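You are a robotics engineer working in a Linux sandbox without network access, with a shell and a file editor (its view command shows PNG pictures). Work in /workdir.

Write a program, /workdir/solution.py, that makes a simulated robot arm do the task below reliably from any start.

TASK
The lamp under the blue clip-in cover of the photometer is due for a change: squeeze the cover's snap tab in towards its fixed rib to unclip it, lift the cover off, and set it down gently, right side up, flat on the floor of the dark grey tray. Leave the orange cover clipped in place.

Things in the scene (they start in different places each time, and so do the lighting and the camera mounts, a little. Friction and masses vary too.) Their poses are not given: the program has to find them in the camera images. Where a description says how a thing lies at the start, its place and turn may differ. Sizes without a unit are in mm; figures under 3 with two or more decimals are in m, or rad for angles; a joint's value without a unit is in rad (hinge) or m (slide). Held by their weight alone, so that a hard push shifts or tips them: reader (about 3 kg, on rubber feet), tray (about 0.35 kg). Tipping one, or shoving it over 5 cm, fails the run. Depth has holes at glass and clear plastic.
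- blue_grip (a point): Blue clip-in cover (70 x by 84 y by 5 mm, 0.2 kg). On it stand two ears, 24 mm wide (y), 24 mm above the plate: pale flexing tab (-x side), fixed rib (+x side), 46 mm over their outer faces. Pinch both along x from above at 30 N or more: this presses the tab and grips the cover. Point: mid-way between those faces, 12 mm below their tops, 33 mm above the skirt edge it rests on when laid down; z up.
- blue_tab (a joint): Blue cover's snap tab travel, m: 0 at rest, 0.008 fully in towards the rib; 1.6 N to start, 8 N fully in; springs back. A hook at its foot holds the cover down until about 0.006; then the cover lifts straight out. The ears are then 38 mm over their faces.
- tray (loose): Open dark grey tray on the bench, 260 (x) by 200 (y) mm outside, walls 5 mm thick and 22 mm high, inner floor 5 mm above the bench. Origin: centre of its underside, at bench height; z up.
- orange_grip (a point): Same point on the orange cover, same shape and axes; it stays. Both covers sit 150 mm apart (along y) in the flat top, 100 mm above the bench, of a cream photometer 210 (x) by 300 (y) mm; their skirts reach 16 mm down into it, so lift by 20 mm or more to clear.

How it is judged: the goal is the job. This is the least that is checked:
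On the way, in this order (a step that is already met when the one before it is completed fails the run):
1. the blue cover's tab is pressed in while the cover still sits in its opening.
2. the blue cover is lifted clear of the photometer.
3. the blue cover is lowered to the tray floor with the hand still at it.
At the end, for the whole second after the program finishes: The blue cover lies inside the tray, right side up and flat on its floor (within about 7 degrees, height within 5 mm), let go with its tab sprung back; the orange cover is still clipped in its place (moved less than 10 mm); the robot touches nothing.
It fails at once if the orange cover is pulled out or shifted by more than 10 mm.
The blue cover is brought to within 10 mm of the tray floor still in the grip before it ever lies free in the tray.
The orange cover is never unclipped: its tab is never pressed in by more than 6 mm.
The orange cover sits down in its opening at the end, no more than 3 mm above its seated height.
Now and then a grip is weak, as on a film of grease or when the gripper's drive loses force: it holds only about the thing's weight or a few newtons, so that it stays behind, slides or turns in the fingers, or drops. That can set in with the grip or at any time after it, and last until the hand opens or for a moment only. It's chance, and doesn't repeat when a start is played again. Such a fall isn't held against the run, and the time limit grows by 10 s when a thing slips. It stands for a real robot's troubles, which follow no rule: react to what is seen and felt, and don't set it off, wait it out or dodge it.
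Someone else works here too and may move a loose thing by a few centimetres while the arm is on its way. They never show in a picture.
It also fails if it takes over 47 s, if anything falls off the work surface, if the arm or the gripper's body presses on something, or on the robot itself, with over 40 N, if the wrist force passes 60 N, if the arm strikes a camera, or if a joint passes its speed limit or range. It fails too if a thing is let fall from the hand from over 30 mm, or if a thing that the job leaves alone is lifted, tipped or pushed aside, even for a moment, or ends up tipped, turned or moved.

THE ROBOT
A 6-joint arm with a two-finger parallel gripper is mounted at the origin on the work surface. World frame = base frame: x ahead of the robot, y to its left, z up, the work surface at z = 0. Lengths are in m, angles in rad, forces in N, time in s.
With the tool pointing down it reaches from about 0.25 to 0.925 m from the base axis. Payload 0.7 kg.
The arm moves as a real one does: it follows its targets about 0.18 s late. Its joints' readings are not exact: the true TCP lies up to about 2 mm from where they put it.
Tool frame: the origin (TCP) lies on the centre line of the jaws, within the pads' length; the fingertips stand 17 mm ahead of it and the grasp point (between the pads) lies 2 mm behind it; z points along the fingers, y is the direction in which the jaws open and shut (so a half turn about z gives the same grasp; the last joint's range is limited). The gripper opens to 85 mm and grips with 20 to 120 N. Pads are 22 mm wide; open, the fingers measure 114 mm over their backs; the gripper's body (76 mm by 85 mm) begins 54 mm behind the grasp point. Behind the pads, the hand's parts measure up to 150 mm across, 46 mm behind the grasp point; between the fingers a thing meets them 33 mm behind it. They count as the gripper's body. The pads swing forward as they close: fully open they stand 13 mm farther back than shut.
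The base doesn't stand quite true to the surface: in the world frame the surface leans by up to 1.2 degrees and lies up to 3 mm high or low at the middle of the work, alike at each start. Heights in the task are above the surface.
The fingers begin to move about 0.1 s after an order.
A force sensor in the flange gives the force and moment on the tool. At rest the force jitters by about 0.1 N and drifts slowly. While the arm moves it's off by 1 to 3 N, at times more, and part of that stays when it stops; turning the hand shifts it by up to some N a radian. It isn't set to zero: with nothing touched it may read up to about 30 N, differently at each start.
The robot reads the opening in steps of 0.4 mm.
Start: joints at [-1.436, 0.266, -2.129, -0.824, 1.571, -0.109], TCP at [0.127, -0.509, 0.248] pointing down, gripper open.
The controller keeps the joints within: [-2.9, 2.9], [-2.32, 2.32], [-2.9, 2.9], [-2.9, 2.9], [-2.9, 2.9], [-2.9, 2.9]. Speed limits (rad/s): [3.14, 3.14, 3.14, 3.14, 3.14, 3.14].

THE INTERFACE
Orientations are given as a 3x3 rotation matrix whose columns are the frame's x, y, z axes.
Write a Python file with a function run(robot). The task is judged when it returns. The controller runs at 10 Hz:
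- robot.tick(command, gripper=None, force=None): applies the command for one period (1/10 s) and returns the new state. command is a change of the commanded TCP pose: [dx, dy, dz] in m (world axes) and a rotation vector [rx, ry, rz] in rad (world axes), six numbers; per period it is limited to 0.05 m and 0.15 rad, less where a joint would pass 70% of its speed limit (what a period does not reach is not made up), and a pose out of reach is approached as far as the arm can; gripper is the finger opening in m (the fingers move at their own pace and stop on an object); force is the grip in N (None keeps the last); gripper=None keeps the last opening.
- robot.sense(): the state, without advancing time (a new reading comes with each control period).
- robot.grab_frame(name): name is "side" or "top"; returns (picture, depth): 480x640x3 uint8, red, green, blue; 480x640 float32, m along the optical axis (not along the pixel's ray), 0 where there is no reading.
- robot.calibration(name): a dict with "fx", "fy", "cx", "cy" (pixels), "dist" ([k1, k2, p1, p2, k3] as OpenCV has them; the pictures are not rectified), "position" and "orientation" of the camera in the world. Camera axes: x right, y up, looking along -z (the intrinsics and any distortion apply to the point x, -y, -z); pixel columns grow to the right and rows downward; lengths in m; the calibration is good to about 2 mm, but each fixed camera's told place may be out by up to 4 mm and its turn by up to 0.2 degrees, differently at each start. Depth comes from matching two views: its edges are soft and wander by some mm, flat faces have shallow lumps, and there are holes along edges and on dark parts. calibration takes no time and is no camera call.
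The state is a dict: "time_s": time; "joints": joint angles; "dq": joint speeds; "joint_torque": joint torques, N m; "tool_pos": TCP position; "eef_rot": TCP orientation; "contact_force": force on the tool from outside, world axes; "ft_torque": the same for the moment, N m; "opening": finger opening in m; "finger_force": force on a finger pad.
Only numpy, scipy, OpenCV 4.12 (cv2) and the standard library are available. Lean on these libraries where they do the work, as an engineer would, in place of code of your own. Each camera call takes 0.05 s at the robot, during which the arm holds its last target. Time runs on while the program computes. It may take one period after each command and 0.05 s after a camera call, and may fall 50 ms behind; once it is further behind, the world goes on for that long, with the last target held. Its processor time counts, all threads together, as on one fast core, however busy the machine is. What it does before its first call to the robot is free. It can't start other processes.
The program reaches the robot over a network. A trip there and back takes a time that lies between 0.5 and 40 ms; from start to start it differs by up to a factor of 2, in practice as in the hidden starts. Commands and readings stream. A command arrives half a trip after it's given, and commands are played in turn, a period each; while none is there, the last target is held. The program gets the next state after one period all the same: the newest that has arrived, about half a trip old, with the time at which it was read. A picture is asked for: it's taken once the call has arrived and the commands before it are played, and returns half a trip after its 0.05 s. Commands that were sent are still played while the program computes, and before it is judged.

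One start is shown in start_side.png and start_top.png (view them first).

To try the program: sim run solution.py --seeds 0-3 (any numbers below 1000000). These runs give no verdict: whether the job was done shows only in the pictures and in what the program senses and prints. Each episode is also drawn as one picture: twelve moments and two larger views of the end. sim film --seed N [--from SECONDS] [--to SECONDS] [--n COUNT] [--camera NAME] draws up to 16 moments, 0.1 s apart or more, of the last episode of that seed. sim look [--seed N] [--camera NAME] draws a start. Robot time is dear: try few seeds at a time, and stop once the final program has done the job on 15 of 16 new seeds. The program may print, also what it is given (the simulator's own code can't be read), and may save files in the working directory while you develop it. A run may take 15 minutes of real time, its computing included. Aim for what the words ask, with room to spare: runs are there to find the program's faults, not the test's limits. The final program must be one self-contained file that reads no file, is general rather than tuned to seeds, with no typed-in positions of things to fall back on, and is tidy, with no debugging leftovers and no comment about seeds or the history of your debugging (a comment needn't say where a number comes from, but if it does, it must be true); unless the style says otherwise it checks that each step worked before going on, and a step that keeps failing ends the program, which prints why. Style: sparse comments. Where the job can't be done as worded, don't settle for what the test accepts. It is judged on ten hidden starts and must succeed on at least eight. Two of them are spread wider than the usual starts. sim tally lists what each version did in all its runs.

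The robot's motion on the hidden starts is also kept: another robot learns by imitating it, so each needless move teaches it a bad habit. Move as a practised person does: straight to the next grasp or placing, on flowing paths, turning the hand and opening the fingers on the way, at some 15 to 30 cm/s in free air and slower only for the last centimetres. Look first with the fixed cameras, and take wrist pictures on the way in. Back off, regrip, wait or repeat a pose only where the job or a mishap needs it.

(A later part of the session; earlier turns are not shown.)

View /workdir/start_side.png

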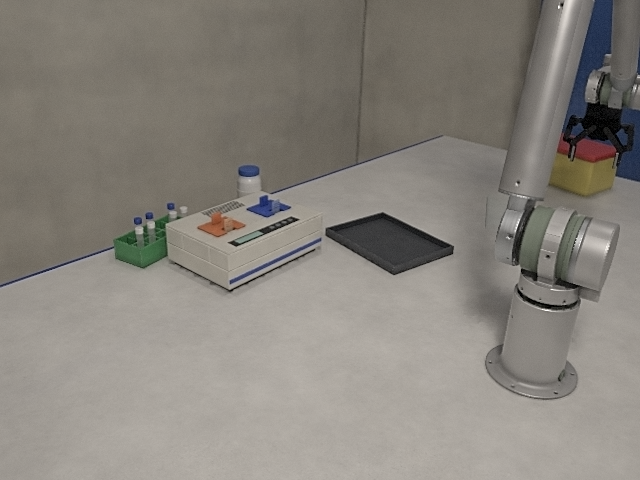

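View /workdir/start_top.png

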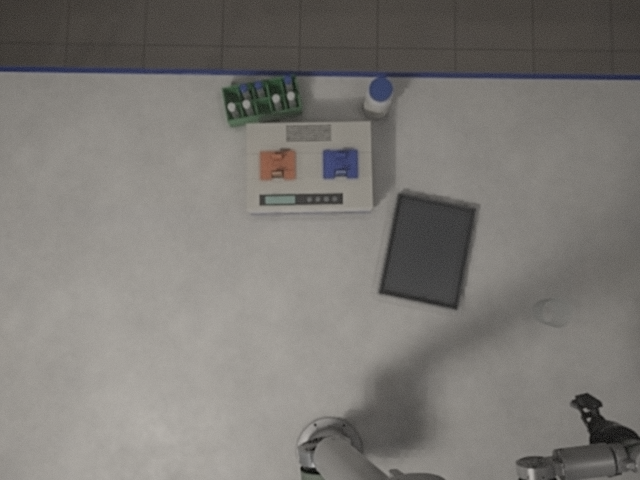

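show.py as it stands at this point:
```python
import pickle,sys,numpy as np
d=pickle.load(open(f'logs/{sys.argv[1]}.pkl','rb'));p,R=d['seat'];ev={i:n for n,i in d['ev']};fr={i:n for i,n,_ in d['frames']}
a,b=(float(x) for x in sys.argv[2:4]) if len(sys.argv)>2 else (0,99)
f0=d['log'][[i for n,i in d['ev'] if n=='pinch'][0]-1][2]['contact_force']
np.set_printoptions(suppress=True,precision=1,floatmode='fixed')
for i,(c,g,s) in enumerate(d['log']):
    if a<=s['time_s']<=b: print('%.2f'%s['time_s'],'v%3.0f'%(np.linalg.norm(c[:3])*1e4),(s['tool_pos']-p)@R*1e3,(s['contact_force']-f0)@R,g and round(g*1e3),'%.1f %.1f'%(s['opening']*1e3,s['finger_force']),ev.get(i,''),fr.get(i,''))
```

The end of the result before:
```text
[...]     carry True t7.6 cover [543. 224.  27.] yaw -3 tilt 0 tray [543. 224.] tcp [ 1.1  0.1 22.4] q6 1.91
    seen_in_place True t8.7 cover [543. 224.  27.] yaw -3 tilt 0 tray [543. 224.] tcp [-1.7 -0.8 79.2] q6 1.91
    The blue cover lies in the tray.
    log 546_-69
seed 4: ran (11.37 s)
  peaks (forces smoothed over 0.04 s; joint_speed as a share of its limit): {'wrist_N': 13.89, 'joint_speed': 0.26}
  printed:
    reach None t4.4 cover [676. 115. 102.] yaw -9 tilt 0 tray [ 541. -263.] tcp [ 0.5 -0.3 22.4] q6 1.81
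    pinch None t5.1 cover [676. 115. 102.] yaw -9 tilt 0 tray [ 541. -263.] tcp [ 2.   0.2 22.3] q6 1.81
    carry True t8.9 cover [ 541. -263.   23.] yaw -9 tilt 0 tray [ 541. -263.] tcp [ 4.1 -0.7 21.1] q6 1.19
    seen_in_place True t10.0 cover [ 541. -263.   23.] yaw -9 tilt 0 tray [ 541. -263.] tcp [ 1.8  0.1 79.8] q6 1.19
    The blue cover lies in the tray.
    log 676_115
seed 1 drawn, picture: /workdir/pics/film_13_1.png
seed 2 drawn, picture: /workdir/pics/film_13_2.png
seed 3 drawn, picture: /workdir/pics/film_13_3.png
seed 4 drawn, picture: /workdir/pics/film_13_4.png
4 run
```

```bash
cd /workdir; python show.py 406_-258; python show.py 516_126 3.3 9
```

View /workdir/pics/film_13_1.png

```text
0.24 v 29 [-315.8 -203.3  142.8] [ 0.3 -0.1 -0.3] 70 85.3 0.0 reach side
0.34 v 83 [-315.8 -203.2  142.8] [ 0.4 -0.5  0.0] 70 77.7 0.0  
0.44 v139 [-313.6 -202.1  142.9] [-0.7 -0.7 -0.6] 70 70.1 0.0  
0.54 v195 [-306.4 -197.4  142.2] [0.1 0.5 0.3] 70 70.1 0.0  
0.64 v249 [-294.4 -189.8  141.2] [-0.6 -0.4 -1.2] 70 70.1 0.0  
0.74 v270 [-277.9 -179.5  139.9] [-0.2  0.4 -1.8] 70 70.1 0.0  
0.84 v270 [-258.0 -167.1  138.3] [-0.5 -0.2  0.3] 70 70.1 0.0  
0.94 v270 [-236.2 -153.2  136.5] [-0.5  0.8 -0.6] 70 70.1 0.0  
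1.04 v270 [-213.8 -138.9  134.6] [-0.7 -0.8  1.4] 70 70.1 0.0  
1.14 v270 [-191.2 -124.4  132.7] [-1.6  0.1 -2.0] 70 70.1 0.0  
1.24 v270 [-168.7 -109.9  130.7] [-0.3 -0.3 -0.7] 70 70.1 0.0  
1.34 v270 [-146.1  -95.4  128.7] [ 0.9 -0.5  0.8] 70 70.1 0.0  
1.44 v269 [-123.6  -80.8  127.4] [ 2.6  0.2 -1.7] 70 70.1 0.0  
1.54 v269 [-101.0  -66.4  127.2] [-0.0  0.1  0.4] 70 70.1 0.0  
1.64 v264 [-78.5 -52.1 124.8] [-1.0  2.4 -1.0] 70 70.1 0.0  
1.74 v219 [-56.5 -38.1 119.5] [-1.2  0.4 -1.0] 70 70.1 0.0  
1.93 v181 [-25.7 -17.3 104.1] [ 1.2 -0.1 -0.1] 70 70.1 0.0  side
2.02 v169 [-16.8 -12.1  96.9] [-0.3 -0.3 -0.2] 70 70.1 0.0  
2.12 v166 [-8.8 -7.2 85.3] [-0.1  1.1  0.3] 70 70.1 0.0  
2.23 v114 [-3.2 -3.6 70.8] [ 2.7  0.7 -0.2] 70 70.1 0.0  
2.33 v 62 [-0.7 -1.6 55.9] [ 0.5 -0.1 -0.0] 70 70.1 0.0  
2.42 v 48 [ 0.0 -0.8 44.4] [ 0.1 -0.6 -0.6] 70 70.1 0.0  
2.52 v 48 [ 0.3 -0.6 36.7] [-0.1  0.5  0.3] 70 70.1 0.0  
2.62 v 27 [ 0.4 -0.6 30.6] [0.2 0.4 0.2] 70 70.1 0.0  
2.81 v  0 [ 0.1 -0.3 22.6] [0.0 0.0 0.0] 60 70.1 0.0  top
2.91 v  5 [ 0.0 -0.3 21.2] [-0.2 -0.3 -0.4] 55 61.7 0.0 pinch 
3.01 v  5 [ 0.0 -0.4 21.0] [-0.3  0.0 -0.2] 51 55.2 0.0  
3.11 v  5 [ 0.2 -0.2 21.0] [-0.1 -0.1 -0.4] 48 51.2 0.0  
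3.21 v  5 [ 0.5  0.1 21.0] [ 0.8 -0.6 -1.0] 44 47.6 0.0  
3.31 v  5 [ 1.3  0.2 21.3] [ 5.5 -0.5  4.0] 40 43.9 5.9  
3.41 v  5 [ 2.9  0.2 21.9] [8.3 0.6 4.7] 26 40.3 10.0  
3.51 v  9 [ 4.1  0.1 22.5] [ 7.0  3.4 12.7] 26 36.7 39.0  
3.61 v  9 [ 4.2  0.1 22.5] [ 6.0  2.3 11.9] 26 36.7 38.6  
3.71 v  8 [ 4.3  0.1 22.4] [ 4.0  2.3 12.7] 26 36.7 38.7  
3.81 v  7 [ 4.4  0.1 22.3] [ 0.1  3.4 16.8] 26 36.7 38.5  
3.91 v 28 [ 4.5  0.1 22.3] [-0.7  2.3 16.0] None 36.7 38.1 carry 
4.01 v 49 [ 4.4  0.3 22.6] [ 3.9 -1.5  3.2] None 36.7 39.4  
4.11 v 49 [ 4.2  1.3 23.9] [ 9.2 -0.6 -4.9] None 36.3 40.3  
4.21 v 50 [ 4.3  1.5 27.6] [ 7.1 -2.3 -4.6] None 36.3 40.3  
4.31 v 76 [ 4.4  1.6 32.1] [ 4.9 -2.6 -4.0] None 36.3 40.2  
4.41 v134 [ 4.5  1.6 37.5] [ 1.3 -1.6 -2.4] None 36.3 40.2  
4.51 v169 [ 4.6  2.0 46.0] [ 0.2  0.1 -2.9] None 36.3 40.2  
4.61 v138 [ 5.8  2.9 58.5] [ 0.7 -0.9 -2.2] None 36.3 40.2  
4.71 v137 [ 8.3  6.0 72.5] [ 0.6 -2.6 -2.9] None 36.3 40.2  
4.81 v174 [12.3 12.4 84.0] [-0.2 -0.7 -1.7] None 36.3 40.2  
4.91 v232 [18.5 22.5 91.6] [-0.8 -1.1 -2.6] None 36.3 40.2  
5.01 v274 [27.7 36.8 95.8] [-1.2 -0.8 -1.7] None 36.3 40.2  
5.11 v276 [39.9 54.9 98.0] [ 0.1 -0.7 -2.1] None 36.3 40.2  
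5.21 v276 [53.3 76.6 98.8] [ 0.5 -0.4 -2.6] None 36.3 40.2  
5.31 v276 [ 66.2 100.4  98.6] [-0.8 -0.4 -2.4] None 36.3 40.2  
5.41 v276 [ 78.0 125.3  98.4] [-1.5 -0.9 -4.6] None 36.3 40.2  
5.51 v276 [ 91.6 149.3  99.9] [ 0.2 -0.5 -1.8] None 36.3 40.2  
5.61 v276 [105.2 173.1 100.3] [ 0.1  0.5 -2.9] None 36.3 40.2  
5.71 v276 [118.8 197.1 100.3] [-0.9 -0.7 -4.8] None 36.3 40.2  
5.81 v276 [132.4 221.0 100.2] [-1.0 -0.6 -3.1] None 36.3 40.2  
5.91 v276 [146.0 245.0 100.2] [-1.0  1.2 -3.4] None 36.3 40.2  
6.01 v276 [159.7 268.9 100.2] [-0.4 -0.3 -1.8] None 36.3 40.2  
6.11 v276 [173.3 292.9 100.2] [-0.1  1.3 -2.4] None 36.3 40.2  
6.21 v276 [186.9 316.8 100.2] [-0.3  0.4 -1.5] None 36.3 40.2  
6.31 v272 [200.6 340.8 100.2] [ 0.3 -0.7 -3.0] None 36.3 40.2  
6.41 v246 [214.3 364.7  99.7] [ 0.8  0.7 -1.0] None 36.3 40.2  
6.51 v232 [227.4 387.7  97.1] [ 0.5 -0.9 -2.1] None 36.3 40.2  
6.61 v225 [239.2 408.5  91.1] [-0.3  0.2 -2.9] None 36.3 40.2  
6.71 v232 [248.5 426.5  80.0] [-2.3 -2.2  0.0] None 36.3 40.2  
6.89 v249 [261.1 449.9  53.5] [-0.1 -0.7 -3.6] None 36.3 40.2  top
6.99 v236 [266.1 456.3  42.1] [ 0.1 -0.4 -1.5] None 36.3 40.2  
7.09 v178 [270.3 462.0  24.2] [ 0.1  0.6 -1.9] None 36.3 40.2  
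7.19 v119 [272.2 466.0   3.1] [-0.5  0.9 -3.1] None 36.3 40.2  
7.29 v 62 [273.1 468.0 -14.8] [-0.1 -1.7 -3.1] None 36.3 40.2  
7.39 v 39 [273.9 468.9 -27.2] [-0.5 -1.0 -2.9] None 36.3 40.2  
7.49 v 39 [274.4 469.1 -35.1] [ 0.1 -0.4 -1.9] None 36.3 40.2  
7.59 v 39 [274.8 469.2 -40.3] [-0.2 -0.3 -2.5] None 36.3 40.2  
7.69 v 31 [275.0 469.2 -44.7] [-0.1 -0.8 -2.3] None 36.3 40.2  
7.79 v 15 [275.2 469.2 -48.7] [-0.4 -0.7 -1.5] None 36.3 40.2  
7.89 v 13 [275.3 469.2 -51.7] [ 0.2 -0.4 -2.5] None 36.3 40.2  
7.99 v 13 [275.3 469.2 -53.8] [ 0.4 -0.3 -1.3] None 36.3 40.2  
8.09 v 13 [275.3 469.2 -55.3] [ 0.0 -0.2 -1.7] None 36.3 40.2  
8.19 v 13 [275.3 469.2 -56.6] [ 0.2  0.4 -2.2] None 36.3 40.2  
8.29 v 13 [275.7 469.3 -57.4] [-1.8  0.1  4.8] None 36.3 42.2  
8.39 v 29 [276.6 469.4 -57.4] [-2.4 -0.8  9.4] None 36.3 43.7  
8.49 v  0 [276.9 469.5 -57.4] [-1.9 -0.3  8.2] 70 36.3 43.4 withdraw 
8.59 v  0 [276.7 469.4 -57.6] [ 0.3 -0.0 -1.5] 70 44.6 2.6  
8.69 v  0 [276.5 469.4 -57.8] [-0.2 -0.2 -0.1] 70 59.5 0.0  
8.79 v 27 [276.2 469.4 -58.1] [ 0.2  0.2 -0.1] 70 70.1 0.0  
8.89 v 78 [275.6 469.3 -58.6] [-0.1 -0.6 -0.2] 70 70.1 0.0  
8.99 v131 [274.9 469.2 -56.8] [ 0.0 -0.2 -1.5] 70 70.1 0.0  
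9.09 v171 [275.0 469.3 -48.4] [-0.2 -0.5 -1.8] 70 70.1 0.0  
9.19 v131 [274.8 469.3 -35.1] [ 0.6 -0.3  0.2] 70 70.1 0.0  
9.29 v 78 [274.1 469.3 -20.2] [ 0.5  1.1 -0.5] 70 70.1 0.0  
9.39 v 27 [274.4 469.4  -7.2] [-0.6 -0.2 -1.2] 70 70.1 0.0  
9.49 v  0 [275.0 469.6   1.4] [ 0.0  0.3 -0.9] 70 70.1 0.0  
3.32 v168 [-15.1 -18.5  95.0] [ 0.2 -0.6  0.9] 70 70.1 0.0  
3.42 v168 [ -8.6 -10.3  84.0] [-0.2  0.6  0.7] 70 70.1 0.0  
3.52 v120 [-3.9 -4.6 70.0] [0.9 1.9 0.8] 70 70.1 0.0  
3.62 v 65 [ 0.6 -1.7 57.0] [-0.8 -0.2  0.6] 70 70.1 0.0  
3.72 v 49 [ 1.4 -0.8 45.6] [-0.7 -0.3  0.3] 70 70.1 0.0  
3.82 v 49 [ 1.2 -0.5 37.3] [-0.7  1.1  0.9] 70 70.1 0.0  
3.92 v 28 [ 0.9 -0.4 30.6] [-0.5  1.0  0.5] 70 70.1 0.0  
4.10 v  0 [ 0.2 -0.4 22.5] [0.0 0.0 0.0] 60 70.1 0.0  top
4.20 v  5 [ 0.2 -0.3 21.3] [-0.6  0.4  0.4] 55 61.0 0.0 pinch 
4.30 v  5 [ 0.2 -0.3 21.0] [-0.1  0.1  0.5] 51 55.2 0.0  
4.40 v  5 [ 0.2 -0.3 21.0] [-1.6  0.5  2.0] 48 51.2 0.9  
4.50 v  5 [ 0.1 -0.3 21.0] [-3.1  1.0  3.7] 44 47.6 1.6  
4.60 v  5 [-0.1 -0.3 20.8] [-4.3  0.6  4.8] 40 43.9 2.2  
4.70 v  3 [ 0.2 -0.3 20.9] [-1.1  0.1  2.0] 26 40.3 5.7  
4.80 v  0 [ 1.4 -0.2 21.6] [-2.0  0.3  8.7] 26 36.7 39.2  
4.90 v 29 [ 1.4 -0.2 21.6] [-2.2  0.6  8.0] None 36.7 39.4 carry 
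5.00 v 49 [ 1.5 -0.2 21.5] [-0.4  0.8  8.5] None 36.7 39.8  
5.10 v 49 [ 0.1 -0.3 22.0] [ 0.3 -0.1 -2.8] None 36.3 40.1  
5.20 v 49 [-0.4 -0.3 25.9] [-0.3  0.7 -2.8] None 36.3 40.1  
5.30 v 78 [ 0.7 -0.2 32.5] [-0.5  1.1 -2.4] None 36.3 40.1  
5.40 v101 [ 1.1 -0.2 39.4] [-0.7  1.6 -1.7] None 36.3 40.1  
5.50 v 99 [ 1.4 -0.2 47.7] [-1.8  0.5 -1.9] None 36.3 40.1  
5.60 v149 [ 2.5 -1.0 56.7] [-0.7  2.6 -1.0] None 36.3 40.1  
5.70 v208 [ 5.1 -8.3 63.8] [ 0.0  1.4 -0.8] None 36.3 40.1  
5.80 v264 [  9.7 -22.7  68.0] [-0.1  1.3 -1.4] None 36.3 40.1  
5.90 v277 [ 16.0 -42.8  70.8] [-0.1 -0.2 -1.3] None 36.3 40.1  
6.00 v277 [ 24.0 -66.5  74.0] [-0.7  0.4 -1.5] None 36.3 40.1  
6.10 v277 [ 32.1 -92.1  74.8] [-1.2  1.1 -1.8] None 36.3 40.1  
6.20 v277 [  40.3 -118.3   75.0] [ 0.6  1.7 -2.1] None 36.3 40.1  
6.30 v277 [  48.5 -144.7   75.1] [ 1.0  0.3 -1.7] None 36.3 40.1  
6.40 v255 [  56.8 -171.1   75.0] [-1.5 -0.0 -1.8] None 36.3 40.1  
6.50 v220 [  65.0 -196.7   73.3] [-0.2 -0.4 -0.6] None 36.3 40.1  
6.60 v207 [  72.1 -219.8   67.9] [-1.1 -1.6 -1.2] None 36.3 40.1  
6.78 v 28 [  79.5 -248.7   48.6] [ 0.6 -0.2 -2.5] None 36.3 40.1  top
6.88 v 82 [  81.2 -254.3   43.2] [ 0.1  0.5 -0.8] None 36.3 40.1  
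6.98 v117 [  84.9 -259.1   42.4] [-0.3  0.5 -0.8] None 36.3 40.1  
7.08 v 75 [  90.1 -266.1   42.3] [-0.7  1.2 -0.8] None 36.3 40.1  
7.18 v 97 [  94.9 -274.0   41.0] [-0.5  0.5 -0.6] None 36.3 40.1  
7.28 v153 [  98.7 -280.4   37.2] [-0.7 -0.1  0.8] None 36.3 40.1  
7.38 v203 [ 101.0 -284.8   27.6] [-0.9  0.7 -0.7] None 36.3 40.1  
7.48 v174 [ 103.4 -288.2   13.1] [ 0.1 -0.0 -0.8] None 36.3 40.1  
7.58 v119 [ 104.5 -290.1   -4.7] [ 0.6 -0.2  0.0] None 36.3 40.1  
7.68 v 64 [ 105.4 -291.2  -20.6] [-0.2 -0.9 -1.2] None 36.3 40.1  
7.78 v 38 [ 106.1 -291.7  -31.8] [-1.7  0.8 -2.3] None 36.3 40.1  
7.88 v 38 [ 106.7 -292.0  -38.3] [-1.0 -0.5 -1.2] None 36.3 40.1  
7.98 v 38 [ 107.2 -292.2  -42.5] [-0.5  0.6 -0.7] None 36.3 40.1  
8.08 v 31 [ 107.1 -292.3  -46.5] [-0.6  1.1 -0.3] None 36.3 40.1  
8.18 v 15 [ 106.4 -292.0  -50.7] [-0.4 -0.3 -0.8] None 36.3 40.1  
8.28 v 12 [ 106.0 -291.8  -53.9] [-0.6  0.6 -1.2] None 36.3 40.1  
8.38 v 12 [ 105.9 -291.8  -55.9] [-0.5  0.3 -0.9] None 36.3 40.1  
8.48 v 12 [ 105.8 -291.7  -57.4] [ 0.3  0.1 -1.2] None 36.3 40.1  
8.58 v 12 [ 105.9 -291.8  -58.5] [-1.1  0.9  3.0] None 36.3 41.7  
8.68 v 24 [ 106.4 -292.0  -58.6] [-1.8  1.2  9.1] None 36.3 43.3  
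8.78 v  0 [ 106.5 -292.0  -58.6] [-2.1  1.0  8.4] 70 36.3 43.2 withdraw 
8.88 v  0 [ 106.2 -291.9  -59.0] [-0.5  0.1 -1.6] 70 46.1 1.5  
8.98 v  0 [ 106.1 -291.9  -59.1] [-0.3  0.4  0.1] 70 60.6 0.0
```

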